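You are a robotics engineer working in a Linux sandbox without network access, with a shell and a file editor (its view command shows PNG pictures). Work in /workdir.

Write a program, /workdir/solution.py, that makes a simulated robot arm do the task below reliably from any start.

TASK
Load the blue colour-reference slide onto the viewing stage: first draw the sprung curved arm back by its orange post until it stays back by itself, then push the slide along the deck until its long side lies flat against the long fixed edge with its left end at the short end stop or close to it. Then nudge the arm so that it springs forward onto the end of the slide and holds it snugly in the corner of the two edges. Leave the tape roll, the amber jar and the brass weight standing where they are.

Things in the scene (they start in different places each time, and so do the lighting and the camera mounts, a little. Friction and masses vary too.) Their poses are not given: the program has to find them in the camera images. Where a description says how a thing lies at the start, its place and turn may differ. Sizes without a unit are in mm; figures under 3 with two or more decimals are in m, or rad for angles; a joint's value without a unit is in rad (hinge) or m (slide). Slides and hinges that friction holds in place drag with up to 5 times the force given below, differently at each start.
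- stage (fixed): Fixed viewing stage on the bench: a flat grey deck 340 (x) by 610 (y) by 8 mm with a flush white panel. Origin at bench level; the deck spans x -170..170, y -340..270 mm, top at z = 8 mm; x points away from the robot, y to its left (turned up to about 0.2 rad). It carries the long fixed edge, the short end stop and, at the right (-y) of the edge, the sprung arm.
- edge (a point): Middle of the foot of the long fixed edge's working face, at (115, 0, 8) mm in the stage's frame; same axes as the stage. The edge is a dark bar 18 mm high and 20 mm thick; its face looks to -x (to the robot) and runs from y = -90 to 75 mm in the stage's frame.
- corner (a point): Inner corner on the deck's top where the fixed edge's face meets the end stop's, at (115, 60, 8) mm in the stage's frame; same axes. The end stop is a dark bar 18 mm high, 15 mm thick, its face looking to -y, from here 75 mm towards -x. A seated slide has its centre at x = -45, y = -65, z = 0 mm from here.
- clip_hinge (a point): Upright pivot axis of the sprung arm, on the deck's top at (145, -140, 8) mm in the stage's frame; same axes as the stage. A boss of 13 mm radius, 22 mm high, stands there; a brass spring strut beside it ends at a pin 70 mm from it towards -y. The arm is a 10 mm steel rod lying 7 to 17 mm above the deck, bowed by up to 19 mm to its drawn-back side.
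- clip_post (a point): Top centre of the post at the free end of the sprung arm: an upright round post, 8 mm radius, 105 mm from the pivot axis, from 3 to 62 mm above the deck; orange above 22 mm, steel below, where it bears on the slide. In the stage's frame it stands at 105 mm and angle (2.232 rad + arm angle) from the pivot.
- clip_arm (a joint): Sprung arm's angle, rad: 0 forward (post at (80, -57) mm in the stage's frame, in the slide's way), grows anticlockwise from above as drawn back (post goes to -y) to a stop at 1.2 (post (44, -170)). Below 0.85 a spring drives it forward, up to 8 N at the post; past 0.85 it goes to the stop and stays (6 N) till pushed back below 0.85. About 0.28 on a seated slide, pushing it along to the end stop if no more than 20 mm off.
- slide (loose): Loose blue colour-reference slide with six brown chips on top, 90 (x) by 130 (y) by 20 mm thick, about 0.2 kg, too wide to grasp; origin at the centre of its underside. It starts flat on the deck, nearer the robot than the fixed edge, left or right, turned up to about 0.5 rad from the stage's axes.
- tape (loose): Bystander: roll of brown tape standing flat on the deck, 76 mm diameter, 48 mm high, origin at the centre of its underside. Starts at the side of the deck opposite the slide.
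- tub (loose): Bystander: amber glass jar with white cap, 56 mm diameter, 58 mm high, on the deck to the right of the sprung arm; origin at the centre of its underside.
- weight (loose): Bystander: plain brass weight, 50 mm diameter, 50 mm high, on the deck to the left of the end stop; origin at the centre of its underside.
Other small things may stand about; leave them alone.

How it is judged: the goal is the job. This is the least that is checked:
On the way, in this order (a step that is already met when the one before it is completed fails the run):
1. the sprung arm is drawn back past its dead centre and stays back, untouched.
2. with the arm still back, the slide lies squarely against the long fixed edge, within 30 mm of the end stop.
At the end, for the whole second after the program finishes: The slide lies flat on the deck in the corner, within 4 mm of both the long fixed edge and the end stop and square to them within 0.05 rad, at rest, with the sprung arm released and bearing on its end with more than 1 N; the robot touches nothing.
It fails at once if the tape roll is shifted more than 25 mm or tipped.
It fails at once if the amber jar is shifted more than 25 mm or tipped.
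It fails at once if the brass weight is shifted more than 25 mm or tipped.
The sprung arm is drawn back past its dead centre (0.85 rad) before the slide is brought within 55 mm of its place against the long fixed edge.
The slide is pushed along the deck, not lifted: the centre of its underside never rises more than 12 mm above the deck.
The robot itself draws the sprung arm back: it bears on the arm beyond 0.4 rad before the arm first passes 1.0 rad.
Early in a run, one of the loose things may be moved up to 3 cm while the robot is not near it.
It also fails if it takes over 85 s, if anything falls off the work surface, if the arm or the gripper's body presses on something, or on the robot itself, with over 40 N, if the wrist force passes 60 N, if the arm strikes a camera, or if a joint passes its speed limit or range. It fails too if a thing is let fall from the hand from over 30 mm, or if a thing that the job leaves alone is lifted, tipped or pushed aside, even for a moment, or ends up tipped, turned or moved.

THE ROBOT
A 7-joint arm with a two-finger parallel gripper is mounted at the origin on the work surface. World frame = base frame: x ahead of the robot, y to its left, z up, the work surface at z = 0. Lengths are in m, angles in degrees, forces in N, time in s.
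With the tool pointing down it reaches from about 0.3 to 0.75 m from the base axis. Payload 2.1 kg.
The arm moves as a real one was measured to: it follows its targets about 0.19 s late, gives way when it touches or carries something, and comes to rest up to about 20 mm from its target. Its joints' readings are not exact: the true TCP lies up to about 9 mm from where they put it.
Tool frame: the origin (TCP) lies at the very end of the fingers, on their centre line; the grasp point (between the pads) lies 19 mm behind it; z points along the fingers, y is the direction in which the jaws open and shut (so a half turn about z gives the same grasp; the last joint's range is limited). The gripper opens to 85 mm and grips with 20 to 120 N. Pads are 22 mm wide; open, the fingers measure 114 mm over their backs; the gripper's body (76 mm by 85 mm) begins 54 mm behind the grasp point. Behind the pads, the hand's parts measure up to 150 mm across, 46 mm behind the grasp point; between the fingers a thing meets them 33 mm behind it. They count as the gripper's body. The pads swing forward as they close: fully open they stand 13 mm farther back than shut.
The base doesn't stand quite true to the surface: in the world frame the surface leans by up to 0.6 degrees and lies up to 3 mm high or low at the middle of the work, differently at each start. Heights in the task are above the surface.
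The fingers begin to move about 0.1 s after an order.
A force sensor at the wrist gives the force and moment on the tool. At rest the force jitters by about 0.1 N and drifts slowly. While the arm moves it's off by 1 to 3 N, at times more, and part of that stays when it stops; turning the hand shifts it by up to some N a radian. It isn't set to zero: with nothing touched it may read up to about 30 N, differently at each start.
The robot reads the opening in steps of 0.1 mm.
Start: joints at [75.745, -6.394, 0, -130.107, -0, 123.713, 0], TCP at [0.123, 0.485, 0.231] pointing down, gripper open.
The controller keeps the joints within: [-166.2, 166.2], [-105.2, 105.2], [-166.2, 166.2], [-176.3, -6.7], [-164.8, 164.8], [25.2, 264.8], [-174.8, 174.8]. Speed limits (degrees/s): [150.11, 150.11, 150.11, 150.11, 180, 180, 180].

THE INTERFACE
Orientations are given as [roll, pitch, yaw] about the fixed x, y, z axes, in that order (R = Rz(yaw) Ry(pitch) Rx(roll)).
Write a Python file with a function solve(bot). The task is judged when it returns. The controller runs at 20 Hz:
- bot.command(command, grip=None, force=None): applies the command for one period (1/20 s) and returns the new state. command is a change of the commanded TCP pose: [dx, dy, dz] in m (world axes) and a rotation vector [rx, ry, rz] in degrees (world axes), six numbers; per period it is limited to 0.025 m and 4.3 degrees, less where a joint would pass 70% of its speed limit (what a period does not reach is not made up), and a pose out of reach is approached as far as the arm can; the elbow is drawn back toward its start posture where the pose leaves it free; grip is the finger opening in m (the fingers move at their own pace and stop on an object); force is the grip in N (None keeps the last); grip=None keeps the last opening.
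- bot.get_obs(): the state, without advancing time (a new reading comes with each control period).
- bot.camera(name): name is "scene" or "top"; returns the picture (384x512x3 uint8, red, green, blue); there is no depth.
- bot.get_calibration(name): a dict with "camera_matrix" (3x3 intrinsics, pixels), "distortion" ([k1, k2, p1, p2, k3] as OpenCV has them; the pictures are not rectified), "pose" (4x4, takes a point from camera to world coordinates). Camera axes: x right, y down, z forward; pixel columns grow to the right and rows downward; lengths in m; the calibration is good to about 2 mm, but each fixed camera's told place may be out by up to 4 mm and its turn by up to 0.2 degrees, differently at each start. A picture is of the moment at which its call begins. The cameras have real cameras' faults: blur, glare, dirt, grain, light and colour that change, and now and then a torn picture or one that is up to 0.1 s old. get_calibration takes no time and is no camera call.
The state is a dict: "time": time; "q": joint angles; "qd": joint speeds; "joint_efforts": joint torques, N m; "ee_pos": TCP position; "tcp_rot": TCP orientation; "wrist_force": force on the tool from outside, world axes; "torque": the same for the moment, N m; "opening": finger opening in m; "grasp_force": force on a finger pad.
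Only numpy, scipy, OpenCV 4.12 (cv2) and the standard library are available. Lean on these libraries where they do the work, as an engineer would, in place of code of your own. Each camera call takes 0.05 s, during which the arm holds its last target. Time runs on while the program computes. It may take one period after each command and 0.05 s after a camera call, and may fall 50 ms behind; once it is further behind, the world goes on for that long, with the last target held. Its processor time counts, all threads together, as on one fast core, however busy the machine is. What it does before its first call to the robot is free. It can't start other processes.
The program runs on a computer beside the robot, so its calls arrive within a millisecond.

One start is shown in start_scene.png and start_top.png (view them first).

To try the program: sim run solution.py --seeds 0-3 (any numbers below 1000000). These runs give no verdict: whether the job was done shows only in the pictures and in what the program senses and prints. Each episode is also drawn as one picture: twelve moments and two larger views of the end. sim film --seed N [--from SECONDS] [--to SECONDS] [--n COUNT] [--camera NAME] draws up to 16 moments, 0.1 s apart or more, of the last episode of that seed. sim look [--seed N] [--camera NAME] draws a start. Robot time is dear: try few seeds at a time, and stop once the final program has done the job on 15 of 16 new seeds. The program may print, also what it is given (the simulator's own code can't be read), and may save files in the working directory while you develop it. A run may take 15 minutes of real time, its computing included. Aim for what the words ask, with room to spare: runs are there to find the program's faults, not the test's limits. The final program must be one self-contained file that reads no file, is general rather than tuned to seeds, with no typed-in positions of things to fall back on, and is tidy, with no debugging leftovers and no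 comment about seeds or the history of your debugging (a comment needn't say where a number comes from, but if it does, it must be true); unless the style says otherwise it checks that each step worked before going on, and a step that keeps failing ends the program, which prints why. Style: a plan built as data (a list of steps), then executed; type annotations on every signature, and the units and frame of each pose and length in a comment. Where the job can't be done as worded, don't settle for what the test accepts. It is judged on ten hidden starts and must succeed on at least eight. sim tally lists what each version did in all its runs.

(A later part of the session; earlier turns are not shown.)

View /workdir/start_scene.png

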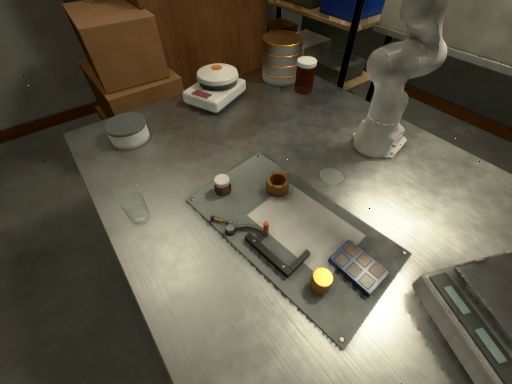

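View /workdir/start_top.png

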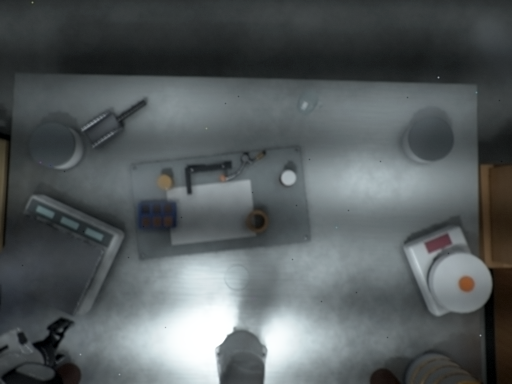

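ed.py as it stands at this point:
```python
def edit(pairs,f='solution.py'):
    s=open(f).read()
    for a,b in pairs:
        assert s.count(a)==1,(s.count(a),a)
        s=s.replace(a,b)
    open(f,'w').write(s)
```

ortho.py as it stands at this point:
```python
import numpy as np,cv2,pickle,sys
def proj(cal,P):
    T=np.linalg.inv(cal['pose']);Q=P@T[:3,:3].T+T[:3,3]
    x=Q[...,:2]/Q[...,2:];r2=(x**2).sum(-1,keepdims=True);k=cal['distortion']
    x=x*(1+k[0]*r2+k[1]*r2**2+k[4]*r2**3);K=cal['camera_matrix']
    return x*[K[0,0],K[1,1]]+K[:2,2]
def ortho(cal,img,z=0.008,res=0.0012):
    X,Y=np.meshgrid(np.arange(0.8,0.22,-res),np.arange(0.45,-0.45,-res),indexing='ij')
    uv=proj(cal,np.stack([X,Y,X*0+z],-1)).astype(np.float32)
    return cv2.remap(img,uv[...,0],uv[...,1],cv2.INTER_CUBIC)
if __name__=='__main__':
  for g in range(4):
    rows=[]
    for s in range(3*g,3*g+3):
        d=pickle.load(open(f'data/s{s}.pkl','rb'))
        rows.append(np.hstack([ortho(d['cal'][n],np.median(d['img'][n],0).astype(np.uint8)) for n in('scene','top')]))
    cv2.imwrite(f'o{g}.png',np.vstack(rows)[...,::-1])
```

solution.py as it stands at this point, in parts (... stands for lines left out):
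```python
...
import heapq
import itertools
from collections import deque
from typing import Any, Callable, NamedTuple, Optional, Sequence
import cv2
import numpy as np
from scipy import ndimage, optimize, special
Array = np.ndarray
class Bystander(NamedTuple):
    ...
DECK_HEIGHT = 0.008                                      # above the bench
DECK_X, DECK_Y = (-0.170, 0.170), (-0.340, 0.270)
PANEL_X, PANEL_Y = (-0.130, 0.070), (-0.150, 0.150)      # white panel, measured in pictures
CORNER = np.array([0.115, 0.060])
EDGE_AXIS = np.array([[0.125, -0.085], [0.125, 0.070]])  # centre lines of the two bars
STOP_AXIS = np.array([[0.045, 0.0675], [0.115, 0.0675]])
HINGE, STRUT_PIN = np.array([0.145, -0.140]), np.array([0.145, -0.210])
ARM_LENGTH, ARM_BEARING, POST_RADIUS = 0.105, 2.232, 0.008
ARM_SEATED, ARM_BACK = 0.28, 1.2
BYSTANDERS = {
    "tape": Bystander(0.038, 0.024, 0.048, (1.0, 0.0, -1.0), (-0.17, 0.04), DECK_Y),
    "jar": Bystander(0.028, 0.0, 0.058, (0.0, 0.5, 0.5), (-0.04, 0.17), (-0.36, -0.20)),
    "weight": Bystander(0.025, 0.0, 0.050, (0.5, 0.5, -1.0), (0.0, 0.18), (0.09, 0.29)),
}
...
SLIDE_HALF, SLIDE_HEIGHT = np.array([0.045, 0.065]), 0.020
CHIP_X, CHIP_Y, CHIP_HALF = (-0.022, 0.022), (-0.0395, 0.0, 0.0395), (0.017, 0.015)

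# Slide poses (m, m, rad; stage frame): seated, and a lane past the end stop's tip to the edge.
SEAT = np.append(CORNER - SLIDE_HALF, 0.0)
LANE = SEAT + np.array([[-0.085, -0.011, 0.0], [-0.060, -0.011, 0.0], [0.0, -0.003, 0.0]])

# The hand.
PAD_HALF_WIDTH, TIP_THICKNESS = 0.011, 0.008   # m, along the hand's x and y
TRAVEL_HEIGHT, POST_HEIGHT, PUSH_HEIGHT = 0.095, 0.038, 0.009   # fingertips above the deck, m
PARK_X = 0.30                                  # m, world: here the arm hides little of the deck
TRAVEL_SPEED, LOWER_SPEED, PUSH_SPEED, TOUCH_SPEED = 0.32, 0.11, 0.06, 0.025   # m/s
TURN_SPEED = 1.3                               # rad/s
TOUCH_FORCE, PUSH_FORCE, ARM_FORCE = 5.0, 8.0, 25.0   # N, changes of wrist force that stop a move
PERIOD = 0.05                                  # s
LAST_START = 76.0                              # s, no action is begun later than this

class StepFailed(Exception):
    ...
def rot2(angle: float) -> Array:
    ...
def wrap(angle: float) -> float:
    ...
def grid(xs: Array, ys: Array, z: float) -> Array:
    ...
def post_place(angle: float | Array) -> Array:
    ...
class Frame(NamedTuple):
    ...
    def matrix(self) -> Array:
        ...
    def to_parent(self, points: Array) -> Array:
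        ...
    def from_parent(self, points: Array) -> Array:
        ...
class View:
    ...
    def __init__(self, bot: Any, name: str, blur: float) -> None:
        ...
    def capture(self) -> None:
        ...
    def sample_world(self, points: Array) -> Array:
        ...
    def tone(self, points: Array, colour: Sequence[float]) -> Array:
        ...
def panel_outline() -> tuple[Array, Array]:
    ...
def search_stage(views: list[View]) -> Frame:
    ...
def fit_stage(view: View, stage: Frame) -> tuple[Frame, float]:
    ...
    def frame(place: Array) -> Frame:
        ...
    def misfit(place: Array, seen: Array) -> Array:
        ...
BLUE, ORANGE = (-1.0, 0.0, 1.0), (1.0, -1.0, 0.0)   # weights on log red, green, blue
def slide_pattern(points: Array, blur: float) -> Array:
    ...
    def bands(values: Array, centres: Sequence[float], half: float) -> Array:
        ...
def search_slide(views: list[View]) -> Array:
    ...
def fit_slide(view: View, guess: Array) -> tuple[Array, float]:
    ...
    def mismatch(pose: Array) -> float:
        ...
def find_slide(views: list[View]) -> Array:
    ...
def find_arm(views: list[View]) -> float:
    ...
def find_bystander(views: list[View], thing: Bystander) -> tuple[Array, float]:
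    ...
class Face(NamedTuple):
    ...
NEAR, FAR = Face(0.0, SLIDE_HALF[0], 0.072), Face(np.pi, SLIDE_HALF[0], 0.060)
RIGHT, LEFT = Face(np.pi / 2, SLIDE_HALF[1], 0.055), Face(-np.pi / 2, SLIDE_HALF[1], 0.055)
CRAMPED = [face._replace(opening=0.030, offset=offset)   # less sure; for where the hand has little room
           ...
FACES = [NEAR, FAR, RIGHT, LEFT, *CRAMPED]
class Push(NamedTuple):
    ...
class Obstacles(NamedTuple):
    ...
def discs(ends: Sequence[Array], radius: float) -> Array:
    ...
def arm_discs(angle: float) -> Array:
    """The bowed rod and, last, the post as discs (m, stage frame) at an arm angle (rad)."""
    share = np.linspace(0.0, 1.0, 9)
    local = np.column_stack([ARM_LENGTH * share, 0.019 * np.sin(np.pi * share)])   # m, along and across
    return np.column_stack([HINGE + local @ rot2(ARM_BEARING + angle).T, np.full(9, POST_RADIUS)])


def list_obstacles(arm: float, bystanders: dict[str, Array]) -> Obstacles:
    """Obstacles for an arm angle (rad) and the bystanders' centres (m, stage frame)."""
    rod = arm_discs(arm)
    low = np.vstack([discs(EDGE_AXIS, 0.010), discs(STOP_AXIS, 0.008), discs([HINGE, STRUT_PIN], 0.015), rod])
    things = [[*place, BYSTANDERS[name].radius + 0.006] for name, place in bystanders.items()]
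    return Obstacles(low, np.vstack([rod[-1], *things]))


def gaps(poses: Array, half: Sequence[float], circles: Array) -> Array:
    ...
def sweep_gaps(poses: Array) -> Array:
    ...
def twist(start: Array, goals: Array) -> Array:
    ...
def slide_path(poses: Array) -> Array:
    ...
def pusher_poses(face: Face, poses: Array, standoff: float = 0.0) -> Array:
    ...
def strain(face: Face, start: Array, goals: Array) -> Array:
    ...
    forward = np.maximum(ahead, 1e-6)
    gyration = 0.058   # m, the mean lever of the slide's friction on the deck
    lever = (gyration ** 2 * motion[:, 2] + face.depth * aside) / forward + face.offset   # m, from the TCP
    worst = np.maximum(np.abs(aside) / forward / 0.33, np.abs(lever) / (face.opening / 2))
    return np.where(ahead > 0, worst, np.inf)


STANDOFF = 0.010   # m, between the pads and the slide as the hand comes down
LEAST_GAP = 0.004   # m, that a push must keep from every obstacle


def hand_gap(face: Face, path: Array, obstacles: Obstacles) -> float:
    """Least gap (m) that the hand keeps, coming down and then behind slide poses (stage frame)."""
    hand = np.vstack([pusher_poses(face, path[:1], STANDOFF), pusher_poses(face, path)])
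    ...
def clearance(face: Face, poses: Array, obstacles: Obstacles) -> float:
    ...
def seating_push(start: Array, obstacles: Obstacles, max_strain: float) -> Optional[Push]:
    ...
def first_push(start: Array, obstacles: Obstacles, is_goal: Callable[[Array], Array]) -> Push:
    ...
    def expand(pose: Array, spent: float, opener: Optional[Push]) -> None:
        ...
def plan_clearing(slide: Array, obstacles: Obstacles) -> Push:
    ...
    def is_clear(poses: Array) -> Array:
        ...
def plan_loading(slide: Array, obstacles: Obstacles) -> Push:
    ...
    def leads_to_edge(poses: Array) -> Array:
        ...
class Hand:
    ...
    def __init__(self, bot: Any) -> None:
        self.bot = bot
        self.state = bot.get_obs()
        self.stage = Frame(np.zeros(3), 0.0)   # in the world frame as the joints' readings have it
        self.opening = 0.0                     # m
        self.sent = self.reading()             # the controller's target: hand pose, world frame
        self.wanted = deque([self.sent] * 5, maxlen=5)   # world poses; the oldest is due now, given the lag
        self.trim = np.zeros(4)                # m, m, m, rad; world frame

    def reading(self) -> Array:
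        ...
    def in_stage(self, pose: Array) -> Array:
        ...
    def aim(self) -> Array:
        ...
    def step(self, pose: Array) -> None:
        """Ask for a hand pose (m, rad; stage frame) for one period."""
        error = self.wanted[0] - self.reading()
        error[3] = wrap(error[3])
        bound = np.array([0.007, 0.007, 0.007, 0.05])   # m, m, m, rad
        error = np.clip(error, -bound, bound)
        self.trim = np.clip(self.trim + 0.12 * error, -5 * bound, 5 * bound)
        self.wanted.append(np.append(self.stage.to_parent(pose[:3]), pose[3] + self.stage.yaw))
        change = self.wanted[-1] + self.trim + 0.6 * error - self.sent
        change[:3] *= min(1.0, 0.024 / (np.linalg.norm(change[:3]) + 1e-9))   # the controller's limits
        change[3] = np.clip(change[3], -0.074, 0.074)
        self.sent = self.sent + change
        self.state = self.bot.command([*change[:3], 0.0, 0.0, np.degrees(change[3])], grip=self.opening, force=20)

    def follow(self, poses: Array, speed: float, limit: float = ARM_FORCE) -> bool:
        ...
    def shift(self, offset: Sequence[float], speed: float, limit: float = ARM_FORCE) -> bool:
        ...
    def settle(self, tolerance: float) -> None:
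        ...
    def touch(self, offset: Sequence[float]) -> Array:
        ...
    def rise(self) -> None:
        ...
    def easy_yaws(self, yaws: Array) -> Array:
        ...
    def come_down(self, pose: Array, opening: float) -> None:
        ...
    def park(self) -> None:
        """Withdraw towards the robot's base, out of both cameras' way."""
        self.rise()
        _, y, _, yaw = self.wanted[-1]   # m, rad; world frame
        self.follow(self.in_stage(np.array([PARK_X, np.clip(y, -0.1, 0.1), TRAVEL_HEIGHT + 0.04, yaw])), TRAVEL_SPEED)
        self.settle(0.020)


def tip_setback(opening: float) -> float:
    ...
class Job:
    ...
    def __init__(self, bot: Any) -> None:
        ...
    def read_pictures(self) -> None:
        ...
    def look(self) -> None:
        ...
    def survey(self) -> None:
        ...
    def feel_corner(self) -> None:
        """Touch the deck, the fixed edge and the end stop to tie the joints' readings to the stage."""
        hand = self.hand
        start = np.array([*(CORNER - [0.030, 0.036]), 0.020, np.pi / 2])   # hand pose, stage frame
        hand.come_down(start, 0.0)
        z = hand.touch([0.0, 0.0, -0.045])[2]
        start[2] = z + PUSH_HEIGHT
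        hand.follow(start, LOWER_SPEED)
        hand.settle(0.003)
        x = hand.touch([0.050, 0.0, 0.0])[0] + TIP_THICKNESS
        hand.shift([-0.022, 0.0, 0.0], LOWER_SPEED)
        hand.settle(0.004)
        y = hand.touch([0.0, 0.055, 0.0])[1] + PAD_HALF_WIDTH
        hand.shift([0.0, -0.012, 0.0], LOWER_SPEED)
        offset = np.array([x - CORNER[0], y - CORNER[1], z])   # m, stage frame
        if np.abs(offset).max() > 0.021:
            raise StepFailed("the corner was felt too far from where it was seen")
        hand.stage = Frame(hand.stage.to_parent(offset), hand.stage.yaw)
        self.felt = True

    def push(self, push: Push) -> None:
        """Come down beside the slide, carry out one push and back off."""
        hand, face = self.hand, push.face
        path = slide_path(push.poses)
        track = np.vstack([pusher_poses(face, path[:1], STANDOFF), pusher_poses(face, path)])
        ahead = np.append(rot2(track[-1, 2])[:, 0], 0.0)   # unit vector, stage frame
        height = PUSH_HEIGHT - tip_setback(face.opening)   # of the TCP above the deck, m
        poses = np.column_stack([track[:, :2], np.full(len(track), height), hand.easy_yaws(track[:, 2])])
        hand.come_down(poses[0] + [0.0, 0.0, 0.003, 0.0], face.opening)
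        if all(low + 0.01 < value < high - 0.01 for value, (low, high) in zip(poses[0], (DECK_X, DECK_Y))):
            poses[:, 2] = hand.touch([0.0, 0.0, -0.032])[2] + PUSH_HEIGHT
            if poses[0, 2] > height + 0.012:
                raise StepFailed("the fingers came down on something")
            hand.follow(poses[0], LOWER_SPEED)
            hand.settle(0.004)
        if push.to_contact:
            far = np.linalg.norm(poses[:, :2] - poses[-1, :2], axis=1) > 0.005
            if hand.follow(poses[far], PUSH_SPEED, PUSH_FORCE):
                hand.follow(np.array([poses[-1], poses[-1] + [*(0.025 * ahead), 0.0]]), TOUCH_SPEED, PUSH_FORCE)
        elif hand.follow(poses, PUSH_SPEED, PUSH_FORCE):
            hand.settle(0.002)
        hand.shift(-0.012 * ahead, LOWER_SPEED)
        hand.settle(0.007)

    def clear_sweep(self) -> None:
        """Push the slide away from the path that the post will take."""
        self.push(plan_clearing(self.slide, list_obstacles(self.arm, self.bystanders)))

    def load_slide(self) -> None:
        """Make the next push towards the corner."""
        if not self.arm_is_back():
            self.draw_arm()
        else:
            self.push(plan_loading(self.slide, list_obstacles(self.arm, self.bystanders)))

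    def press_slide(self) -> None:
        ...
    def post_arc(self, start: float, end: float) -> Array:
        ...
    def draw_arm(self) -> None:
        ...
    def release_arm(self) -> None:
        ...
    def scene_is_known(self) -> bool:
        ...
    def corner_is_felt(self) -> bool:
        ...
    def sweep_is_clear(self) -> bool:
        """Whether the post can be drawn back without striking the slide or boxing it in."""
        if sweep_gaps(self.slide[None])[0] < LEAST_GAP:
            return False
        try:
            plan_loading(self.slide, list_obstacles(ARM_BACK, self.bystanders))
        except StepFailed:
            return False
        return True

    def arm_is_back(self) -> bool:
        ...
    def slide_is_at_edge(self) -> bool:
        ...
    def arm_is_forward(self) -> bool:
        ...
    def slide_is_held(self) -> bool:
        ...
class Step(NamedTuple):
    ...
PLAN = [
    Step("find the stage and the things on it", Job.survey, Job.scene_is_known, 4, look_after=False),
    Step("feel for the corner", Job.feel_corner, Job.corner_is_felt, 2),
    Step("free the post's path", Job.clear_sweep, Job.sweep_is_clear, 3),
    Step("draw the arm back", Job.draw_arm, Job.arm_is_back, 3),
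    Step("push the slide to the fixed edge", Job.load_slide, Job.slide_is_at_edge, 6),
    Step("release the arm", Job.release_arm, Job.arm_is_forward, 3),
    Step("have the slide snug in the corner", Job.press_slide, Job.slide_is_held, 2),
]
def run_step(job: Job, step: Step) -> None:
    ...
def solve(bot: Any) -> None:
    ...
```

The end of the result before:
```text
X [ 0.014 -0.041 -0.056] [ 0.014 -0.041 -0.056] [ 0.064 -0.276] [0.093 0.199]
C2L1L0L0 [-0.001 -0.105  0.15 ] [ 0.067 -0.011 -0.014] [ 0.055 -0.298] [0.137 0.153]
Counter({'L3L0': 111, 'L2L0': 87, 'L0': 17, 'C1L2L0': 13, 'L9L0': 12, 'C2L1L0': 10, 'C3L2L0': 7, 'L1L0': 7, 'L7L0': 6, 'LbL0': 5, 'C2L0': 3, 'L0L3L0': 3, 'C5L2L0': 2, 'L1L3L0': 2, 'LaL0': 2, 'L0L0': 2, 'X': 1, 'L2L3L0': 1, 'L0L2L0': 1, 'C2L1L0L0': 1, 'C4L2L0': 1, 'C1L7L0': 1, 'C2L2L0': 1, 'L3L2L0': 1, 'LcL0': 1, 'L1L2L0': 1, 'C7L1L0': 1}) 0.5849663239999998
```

```bash
cd /workdir; cat > hooks.py <<'E'

import pickle
np.set_printoptions(suppress=True,precision=1,linewidth=200)
_L=[];_I=[]
def _wrap(cls,name,after):
    f=getattr(cls,name)
    def g(self,*a,**k):
        r=f(self,*a,**k);after(self,r,*a);return r
    setattr(cls,name,g)
_wrap(Hand,'step',lambda h,r,p:_L.append([h.state['time'],*h.in_stage(h.wanted[0]),*h.in_stage(h.reading()),*(h.state['wrist_force']@h.stage.matrix()),h.state['opening'],*h.state['q']]))
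_wrap(Hand,'touch',lambda h,r,o:print('  %.1f touch'%h.state['time'],r*1e3,'setback %.1f'%(1e3*tip_setback(h.opening))))
_wrap(Hand,'follow',lambda h,r,*a:r or a[-1]==TOUCH_FORCE or print('  %.1f stopped'%h.state['time'],h.aim()*1e3))
def _rp(j,r):
    print('%.1f look'%j.hand.state['time'],j.slide*1e3,'arm %.2f'%j.arm,*[(p*1e3).round().astype(int) for p in j.bystanders.values()]);_I.append([v.image.astype(np.uint8) for v in j.views])
_wrap(Job,'read_pictures',_rp)
_p=Job.push
def _push(j,p):
    print('  push',np.array(p.face)*[57.3,1e3,1e3,1e3],'to',*(p.poses[1:]*1e3));_p(j,p)
Job.push=_push
_s=solve
def solve(bot):
    _s(bot)
    k=int(_I[0][0].sum())%100000;print('log',k)
    pickle.dump((np.array(_L),_I,[bot.get_calibration(n) for n in('scene','top')]),open(f'/workdir/data/r{k}.pkl','wb'))
E
cat solution.py hooks.py > dbg.py; sim run dbg.py --seeds 0-2
```

```text
seed 0: ran (71.99 s, 0.19 s of it while the program computed)
  peaks (forces smoothed over 0.04 s; joint_speed as a share of its limit): {'wrist_N': 22.08, 'joint_speed': 0.49}
  printed:
    0.0 look [  11.8 -191.3  444.5] arm 0.00 [-56 152] [  84 -304] [124 188]
      6.0 touch [84.4 24.   4.7] setback 0.0
      8.7 touch [108.3  23.4  14. ] setback 0.0
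      10.7 touch [83.6 43.6 16. ] setback 0.0
    13.4 look [  11.6 -191.5  444.3] arm 0.00 [-56 152] [  84 -304] [124 188]
      push [180.  45.  60.   0.] to [ -60. -214.    0.]
      18.1 touch [  70.4 -162.9   -6. ] setback 5.0
    23.8 look [ -61.8 -214.4   -5.2] arm 0.00 [-56 152] [  84 -304] [124 188]
    33.4 look [ -61.7 -214.4   -5.8] arm 1.20 [-56 150] [  84 -304] [124 188]
      push [90. 65. 55.  0.] to [-60. -16.   0.]
      37.3 touch [ -63.1 -299.9   -5.6] setback 3.9
    44.5 look [-62.7 -19.   -9.6] arm 1.20 [-56 152] [  84 -304] [124 188]
      push [ 0. 45. 72.  0.] to [-15. -16.   0.] [ 10. -16.   0.] [70. -8.  0.]
      48.5 touch [-128.5  -18.2   -9.5] setback 8.2
      48.6 stopped [-128.5  -18.    -9.3   -8.7]
      49.1 stopped [-127.6  -17.9   -8.9   -8.5]
    51.7 look [-62.7 -19.  -10.3] arm 1.20 [-56 152] [  84 -304] [124 188]
      push [ 0. 45. 72.  0.] to [-15. -16.   0.] [ 10. -16.   0.] [70. -8.  0.]
      55.7 touch [-129.1  -18.5   -9.2] setback 8.2
      60.3 stopped [17.6 -8.8 -0.1  6.5]
    63.1 look [71.7 -7.3  4.7] arm 1.20 [-56 152] [  84 -304] [124 188]
    70.4 look [71.7 -5.8  2.5] arm 0.27 [-56 152] [  84 -304] [124 188]
    Done: the slide is seen (1.7, -0.8) mm and 0.002 rad from its seat, the arm at 0.27 rad.
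    log 93172
seed 1: ran (57.8 s, 0.25 s of it while the program computed)
  peaks (forces smoothed over 0.04 s; joint_speed as a share of its limit): {'wrist_N': 13.05, 'joint_speed': 0.49}
  printed:
    0.0 look [-47.5  67.4  -3.9] arm 0.00 [ -66 -168] [  60 -282] [ 72 176]
      6.4 touch [83.6 24.4  0.8] setback 0.0
      8.8 touch [104.7  24.2  10. ] setback 0.0
      10.6 touch [81.  36.6 10.3] setback 0.0
    13.5 look [-47.5  67.4  -2.5] arm 0.00 [ -66 -166] [  60 -282] [ 72 176]
    24.4 look [-47.5  67.4  -1.3] arm 1.19 [ -66 -168] [  60 -282] [ 72 176]
      push [-90.  65.  55.   0.] to [-45. -16.   0.]
      29.1 touch [-47.7 153.1  -3.3] setback 3.9
    35.5 look [-49.2 -17.7 -12.2] arm 1.20 [ -66 -166] [  60 -284] [ 72 176]
      push [ 0. 45. 72.  0.] to [-15. -16.   0.] [ 10. -16.   0.] [70. -8.  0.]
      40.4 touch [-115.8  -16.6   -7.1] setback 8.2
      44.8 stopped [17.1 -8.2  1.7  2. ]
    48.0 look [70.8 -7.9 -1.2] arm 1.20 [ -66 -168] [  60 -282] [ 72 176]
    56.2 look [70.8 -4.8 -0.8] arm 0.27 [ -66 -168] [  60 -282] [ 72 176]
    Done: the slide is seen (0.8, 0.2) mm and -0.001 rad from its seat, the arm at 0.27 rad.
    log 89963
seed 2: ran (53.85 s, 0.25 s of it while the program computed)
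  peaks (forces smoothed over 0.04 s; joint_speed as a share of its limit): {'wrist_N': 13.09, 'joint_speed': 0.49}
  printed:
    0.0 look [ -47.6  -61.4 -156.1] arm 0.00 [-62 142] [  64 -286] [128 198]
      6.2 touch [83.3 23.8  2.2] setback 0.0
      8.7 touch [104.3  23.7  13.2] setback 0.0
      10.6 touch [77.7 38.2 15. ] setback 0.0
    13.4 look [ -47.6  -61.4 -155.2] arm 0.00 [-62 142] [  64 -286] [128 198]
    24.4 look [ -47.6  -61.3 -156. ] arm 1.20 [-62 142] [  64 -286] [128 198]
      push [90. 65. 55.  0.] to [-45. -16.   0.]
      28.8 touch [ -61.9 -146.4   -5.7] setback 3.9
    33.9 look [-47.3 -19.2 -14.4] arm 1.20 [-62 142] [  64 -286] [128 198]
      push [ 0. 45. 72.  0.] to [-15. -16.   0.] [ 10. -16.   0.] [70. -8.  0.]
      38.0 touch [-114.1  -18.2  -10.2] setback 8.2
      38.0 stopped [-113.7  -18.1   -9.8  -14.1]
      41.6 stopped [16.8 -8.9 -1.2  5.4]
    44.8 look [69.5 -7.7  0.6] arm 1.20 [-62 140] [  64 -286] [128 198]
    52.2 look [69.1 -6.7 -5.3] arm 0.28 [-62 142] [  64 -286] [128 198]
    Done: the slide is seen (-0.9, -1.7) mm and -0.005 rad from its seat, the arm at 0.28 rad.
    log 63114
seed 0 drawn, picture: /workdir/pics/film_17_0.png
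seed 1 drawn, picture: /workdir/pics/film_17_1.png
seed 2 drawn, picture: /workdir/pics/film_17_2.png
3 run
```

View /workdir/pics/film_17_0.png

```bash
cd /workdir; cat > plot.py <<'E'
import pickle,sys,cv2,numpy as np
L=pickle.load(open(f'data/r{sys.argv[1]}.pkl','rb'))[0]
W=1800;rows=[]
for name,Y,lim in(('err mm / yaw deg',np.c_[(L[:,5:8]-L[:,1:4])*1e3,np.degrees(L[:,8]-L[:,4])],15),('force',L[:,9:12]-L[0,9:12],15),('z, opening',np.c_[L[:,7],L[:,12]]*1e3-60,75)):
    im=np.full((300,W,3),255,np.uint8)
    for k in range(0,300,50):cv2.line(im,(0,k),(W,k),(210,)*3)
    for t in range(0,80,2):cv2.line(im,(t*24,0),(t*24,300),(225,)*3);cv2.putText(im,str(t),(t*24,295),0,.4,(0,0,0))
    for y,c in zip(Y.T,[(0,0,255),(0,160,0),(255,0,0),(0,0,0)]):cv2.polylines(im,[np.c_[L[:,0]*24,150-y/lim*150].astype(np.int32)],0,c,1,cv2.LINE_AA)
    cv2.putText(im,f'{name} +-{lim}',(5,15),0,.5,(0,0,0));rows.append(im)
cv2.imwrite('a.png',np.vstack(rows));print(L[:,13:].min(0).round(),L[:,13:].max(0).round())
E
python3 plot.py 93172
```

View /workdir/a.png

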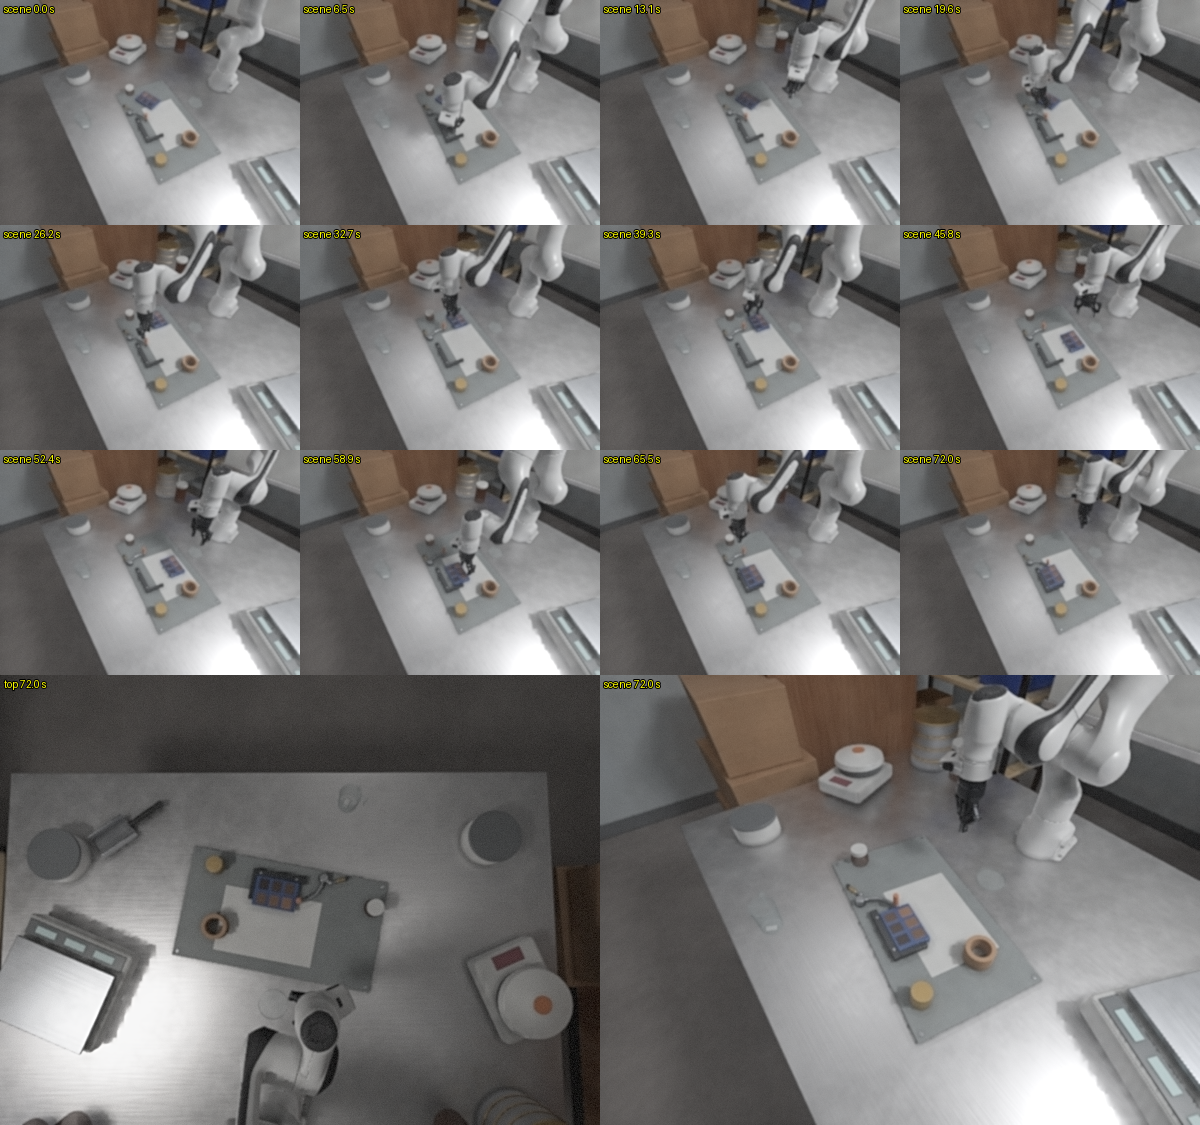

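```text
[ -28.  -37.  -26. -172.   -5.  124. -114.] [  76.   33.   23. -108.   10.  166.   60.]
```

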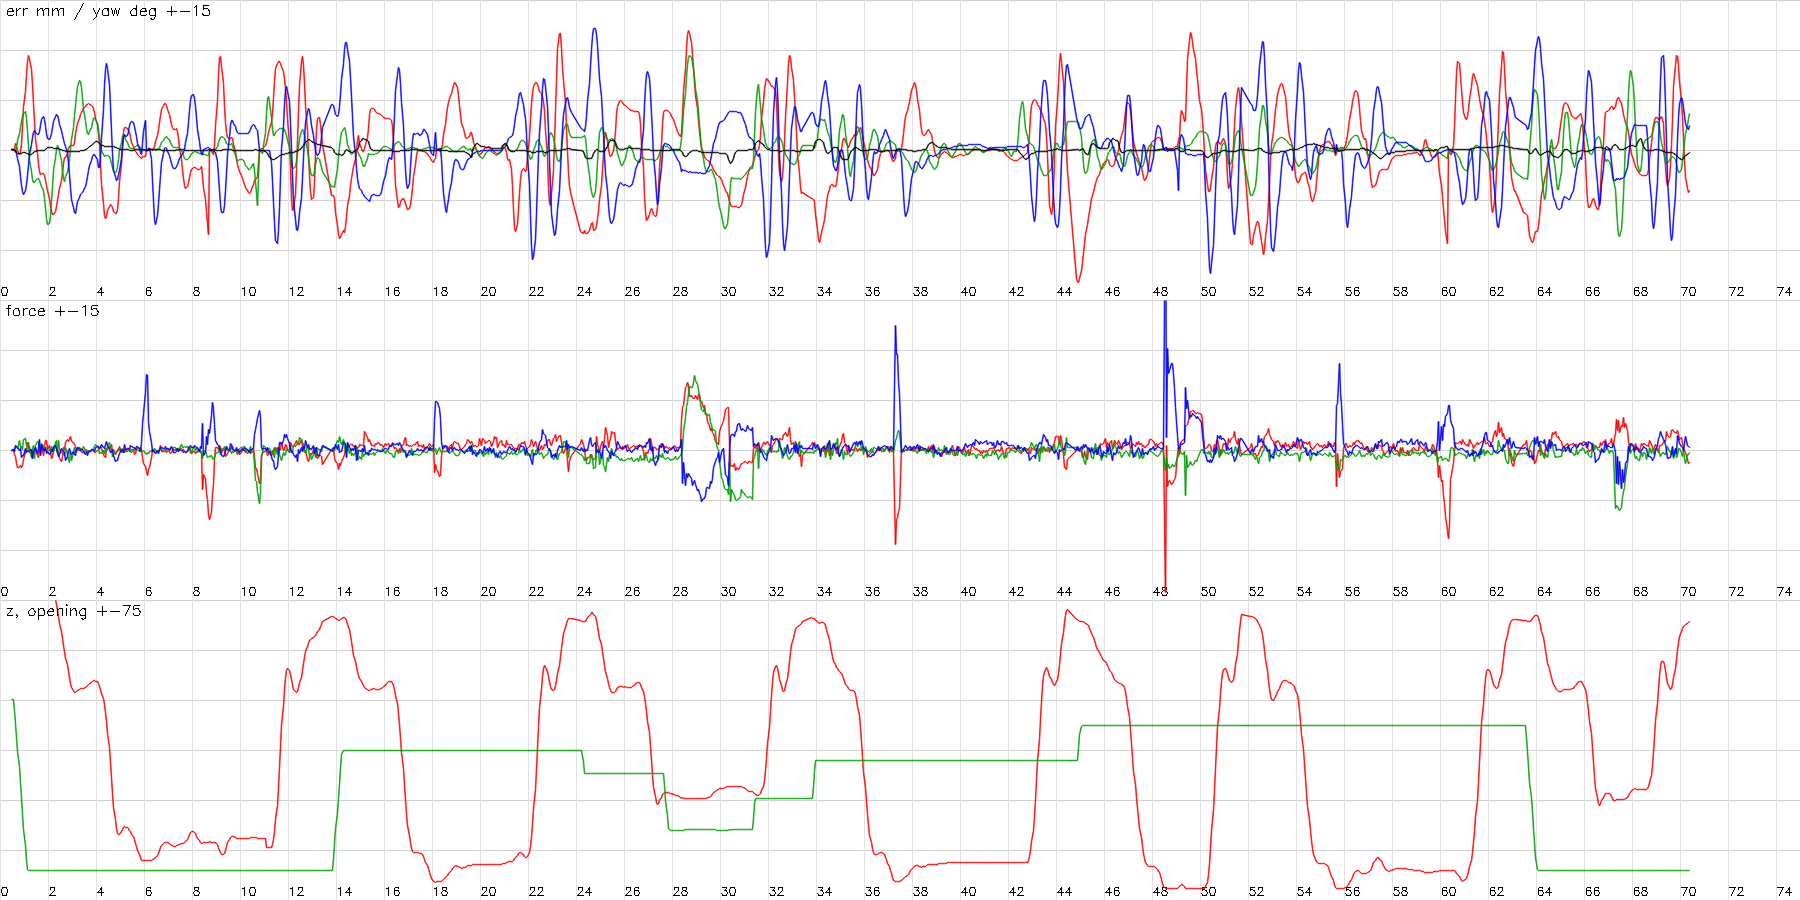

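```bash
cd /workdir; python3 - <<'E'
from ed import edit
s=open('solution.py').read()
a=s.index("        hand.come_down(poses[0] + [0.0, 0.0, 0.003");b=s.index("        if push.to_contact:")
edit([(s[a:b],"        hand.come_down(poses[0] + [0.0, 0.0, 0.003, 0.0], face.opening)   # a descent overshoots a little\n"),
('PAD_HALF_WIDTH, TIP_THICKNESS = 0.011, 0.008','PAD_HALF_WIDTH, TIP_THICKNESS = 0.011, 0.010'),
('0.095, 0.038, 0.009','0.095, 0.038, 0.010'),
('PARK_X = 0.30                                  # m, world: here the arm hides little of the deck',
 'PARK_X, PARK_Z = 0.315, 0.18                   # m, world: here the arm hides little of the deck\nINNER_REACH = 0.275                            # m, from the base axis: the fingers stay outside this'),
('np.clip(y, -0.1, 0.1), TRAVEL_HEIGHT + 0.04, yaw','np.clip(y, -0.1, 0.1), PARK_Z, yaw'),
('STANDOFF = 0.010   #','STANDOFF = 0.012    #'),
('''def list_obstacles(arm: float, bystanders: dict[str, Array]) -> Obstacles:
    """Obstacles for an arm angle (rad) and the bystanders' centres (m, stage frame)."""''',
'''def list_obstacles(arm: float, bystanders: dict[str, Array], base: Array) -> Obstacles:
    """Obstacles for an arm angle (rad), the bystanders' centres and the robot's base (m, stage frame)."""'''),
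('''discs([HINGE, STRUT_PIN], 0.015), rod])''','''discs([HINGE, STRUT_PIN], 0.015),
                     rod, [*base, INNER_REACH]])'''),
('plan_clearing(self.slide, list_obstacles(self.arm, self.bystanders))','plan_clearing(self.slide, self.obstacles(self.arm))'),
('plan_loading(self.slide, list_obstacles(self.arm, self.bystanders))','plan_loading(self.slide, self.obstacles(self.arm))'),
('list_obstacles(ARM_BACK, self.bystanders)','self.obstacles(ARM_BACK)'),
('''    def push(self, push''','''    def obstacles(self, arm: float) -> Obstacles:
        """What is in the way with the sprung arm at an angle (rad)."""
        return list_obstacles(arm, self.bystanders, self.hand.stage.from_parent(np.zeros(3))[:2])

    def push(self, push'''),
('hand.follow(start, LOWER_SPEED)','hand.follow(start, LOWER_SPEED, np.inf)'),
('''        self.trim = np.zeros(4)                # m, m, m, rad; world frame
''','''        self.trim = np.zeros(4)                # summed error: m, m, m, rad; world frame
        self.lead = np.zeros(4)                # allowance for joint friction, in the same units
'''),
('''        change = self.wanted[-1] + self.trim + 0.6 * error - self.sent
''','''        travel = (self.wanted[-1] - self.wanted[-2])[:3]   # m, world
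        if np.linalg.norm(travel) > 1e-4:
            # Friction holds the TCP back, and draws it inwards going down and outwards going up.
            way = travel / np.linalg.norm(travel)
            outward = np.append(self.sent[:2], 0.0) / np.hypot(*self.sent[:2])
            self.lead[:3] = 0.002 * way * [1, 1, 0] - 0.0035 * way[2] * outward
        change = self.wanted[-1] + self.lead + self.trim + 0.6 * error - self.sent
'''),
])
E
cat solution.py hooks.py > dbg.py; sim run dbg.py --seeds 109,114,118,130
```

```text
seed 109: ran (60.03 s, 0.17 s of it while the program computed)
  peaks (forces smoothed over 0.04 s; joint_speed as a share of its limit): {'wrist_N': 9.76, 'joint_speed': 0.53}
  printed:
    0.0 look [   5.2 -178.8 -322.5] arm 0.00 [-62 128] [  76 -300] [128 152]
      5.8 touch [83.7 23.6  3. ] setback 0.0
      8.2 touch [108.7  23.8  13.1] setback 0.0
      10.0 touch [85.  45.4 14.2] setback 0.0
    12.8 look [   5.  -178.9 -323.5] arm 0.00 [-62 128] [  74 -300] [128 152]
      push [180.  45.  30.   0.] to [-105. -148.    0.]
    22.2 look [-106.  -152.7  -18.8] arm 0.00 [-64 126] [  76 -300] [128 152]
    32.1 look [-106.  -152.7  -20.3] arm 1.20 [-64 126] [  74 -302] [128 152]
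      push [90. 65. 55.  0.] to [-90. -16.   0.]
    40.3 look [-91.7 -18.1 -12.9] arm 1.20 [-64 126] [  74 -302] [128 152]
      push [ 0. 45. 72.  0.] to [-15. -16.   0.] [ 10. -16.   0.] [70. -8.  0.]
      47.6 stopped [15.4 -9.2  1.8  6.2]
    50.5 look [70.4 -6.8 -2.5] arm 1.20 [-62 128] [  74 -300] [128 152]
    58.4 look [70.5 -5.   1.3] arm 0.23 [-64 126] [  74 -300] [128 152]
    Done: the slide is seen (0.5, 0.0) mm and 0.001 rad from its seat, the arm at 0.23 rad.
    log 13952
seed 114: ran (60.71 s, 0.36 s of it while the program computed)
  peaks (forces smoothed over 0.04 s; joint_speed as a share of its limit): {'wrist_N': 10.11, 'joint_speed': 0.51}
  printed:
    0.0 look [  -8.2 -208.7 -311.7] arm 0.00 [-64 142] [  72 -300] [118 148]
      6.4 touch [83.9 24.2  0.5] setback 0.0
      8.4 touch [104.4  24.2  10. ] setback 0.0
      10.4 touch [82.9 43.2 10. ] setback 0.0
    13.1 look [  -8.2 -208.7 -311.2] arm 0.00 [-64 144] [  72 -300] [118 148]
      push [90. 65. 55.  0.] to [-60.   6. 400.]
    24.1 look [-61.7   5.3 386.8] arm 0.00 [-66 142] [  72 -298] [118 148]
    34.0 look [-61.8   5.2 386.8] arm 1.20 [-64 144] [  72 -300] [118 148]
      push [180.  45.  60.   0.] to [-90. -16. 400.]
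    41.4 look [-93.1 -14.8 386.7] arm 1.20 [-64 144] [  72 -300] [118 148]
      push [ 0. 45. 72.  0.] to [-15. -16.   0.] [ 10. -16.   0.] [70. -8.  0.]
      48.6 stopped [15.2 -7.8  1.3 -0.5]
    51.5 look [69.6 -6.9  0.8] arm 1.20 [-64 142] [  72 -300] [118 148]
    59.1 look [69.5 -5.6 -3. ] arm 0.27 [-64 142] [  72 -298] [118 148]
    Done: the slide is seen (-0.5, -0.6) mm and -0.003 rad from its seat, the arm at 0.27 rad.
    log 92563
seed 118: ran (50.14 s, 0.24 s of it while the program computed)
  peaks (forces smoothed over 0.04 s; joint_speed as a share of its limit): {'wrist_N': 10.15, 'joint_speed': 0.6}
  printed:
    0.0 look [-70.6  99.6 714.7] arm 0.00 [ -68 -148] [  76 -294] [ 96 194]
      6.0 touch [84.  23.5  1.8] setback 0.0
      8.4 touch [108.5  23.8  11.8] setback 0.0
      10.1 touch [82.6 42.6 12.9] setback 0.0
    12.8 look [-70.6  99.6 717.2] arm 0.00 [ -70 -146] [  76 -294] [ 96 194]
    22.5 look [-70.6  99.5 714.4] arm 1.20 [ -68 -148] [  76 -294] [ 96 194]
      push [-90.  65.  55.   0.] to [-30. -16.   0.]
    32.0 look [-26.3 -17.7   1. ] arm 1.20 [ -70 -146] [  76 -294] [ 96 194]
      push [ 0. 45. 72.  0.] to [-15. -16.   0.] [ 10. -16.   0.] [70. -8.  0.]
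      38.2 stopped [15.4 -8.7  1.8  5.7]
    41.0 look [70.2 -7.3  4.5] arm 1.20 [-26  86] [  76 -294] [ 96 194]
    48.5 look [69.8 -5.5 -0.3] arm 0.22 [ -68 -148] [  76 -294] [ 96 194]
    Done: the slide is seen (-0.2, -0.5) mm and -0.000 rad from its seat, the arm at 0.22 rad.
    log 12807
seed 130: ran (53.43 s, 0.28 s of it while the program computed)
  peaks (forces smoothed over 0.04 s; joint_speed as a share of its limit): {'wrist_N': 10.34, 'joint_speed': 0.55}
  printed:
    0.0 look [ -98.2 -246.4  204.5] arm 0.00 [-60 136] [  78 -298] [ 96 170]
      6.3 touch [84.  23.8  3.8] setback 0.0
      8.5 touch [105.7  24.1  13.4] setback 0.0
      10.4 touch [83.8 40.1 14.3] setback 0.0
    13.0 look [ -98.2 -246.4  204.6] arm 0.00 [-60 136] [  78 -298] [ 96 170]
    22.8 look [ -98.2 -246.5  204.2] arm 1.20 [-60 136] [  78 -298] [ 96 170]
      push [90. 65. 55.  0.] to [-90. -16.   0.]
    33.9 look [-96.3 -18.2  -1.7] arm 1.20 [-60 136] [  78 -298] [ 96 170]
      push [ 0. 45. 72.  0.] to [-15. -16.   0.] [ 10. -16.   0.] [70. -8.  0.]
      41.4 stopped [15.6 -8.9  1.7  3.9]
    44.1 look [70.7 -7.6  0.7] arm 1.20 [-60 136] [  78 -298] [ 96 170]
    51.8 look [70.3 -6.  -3.4] arm 0.26 [-60 136] [  78 -298] [ 96 170]
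    Done: the slide is seen (0.3, -1.0) mm and -0.003 rad from its seat, the arm at 0.26 rad.
    log 8352
seed 109 drawn, picture: /workdir/pics/film_21_109.png
seed 114 drawn, picture: /workdir/pics/film_21_114.png
seed 118 drawn, picture: /workdir/pics/film_21_118.png
seed 130 drawn, picture: /workdir/pics/film_21_130.png
4 run
```

```bash
cd /workdir; python3 plot.py 13952; cat > show.py <<'E'
import pickle,sys,cv2,numpy as np
from ortho import ortho
rows=[]
for k in sys.argv[1:]:
    L,I,C=pickle.load(open(f'data/r{k}.pkl','rb'))
    rows.append(np.hstack([ortho(c,im,res=.002) for ii in I[-2:] for c,im in zip(C,ii)]))
cv2.imwrite('b.png',np.vstack(rows)[...,::-1])
E
python3 show.py 13952 92563 12807 8352
```

View /workdir/a.png

View /workdir/b.png

```text
[ -10.  -40.  -20. -167.   -4.  124. -100.] [ 76.  40.  20. -97.   9. 161.  63.]
```

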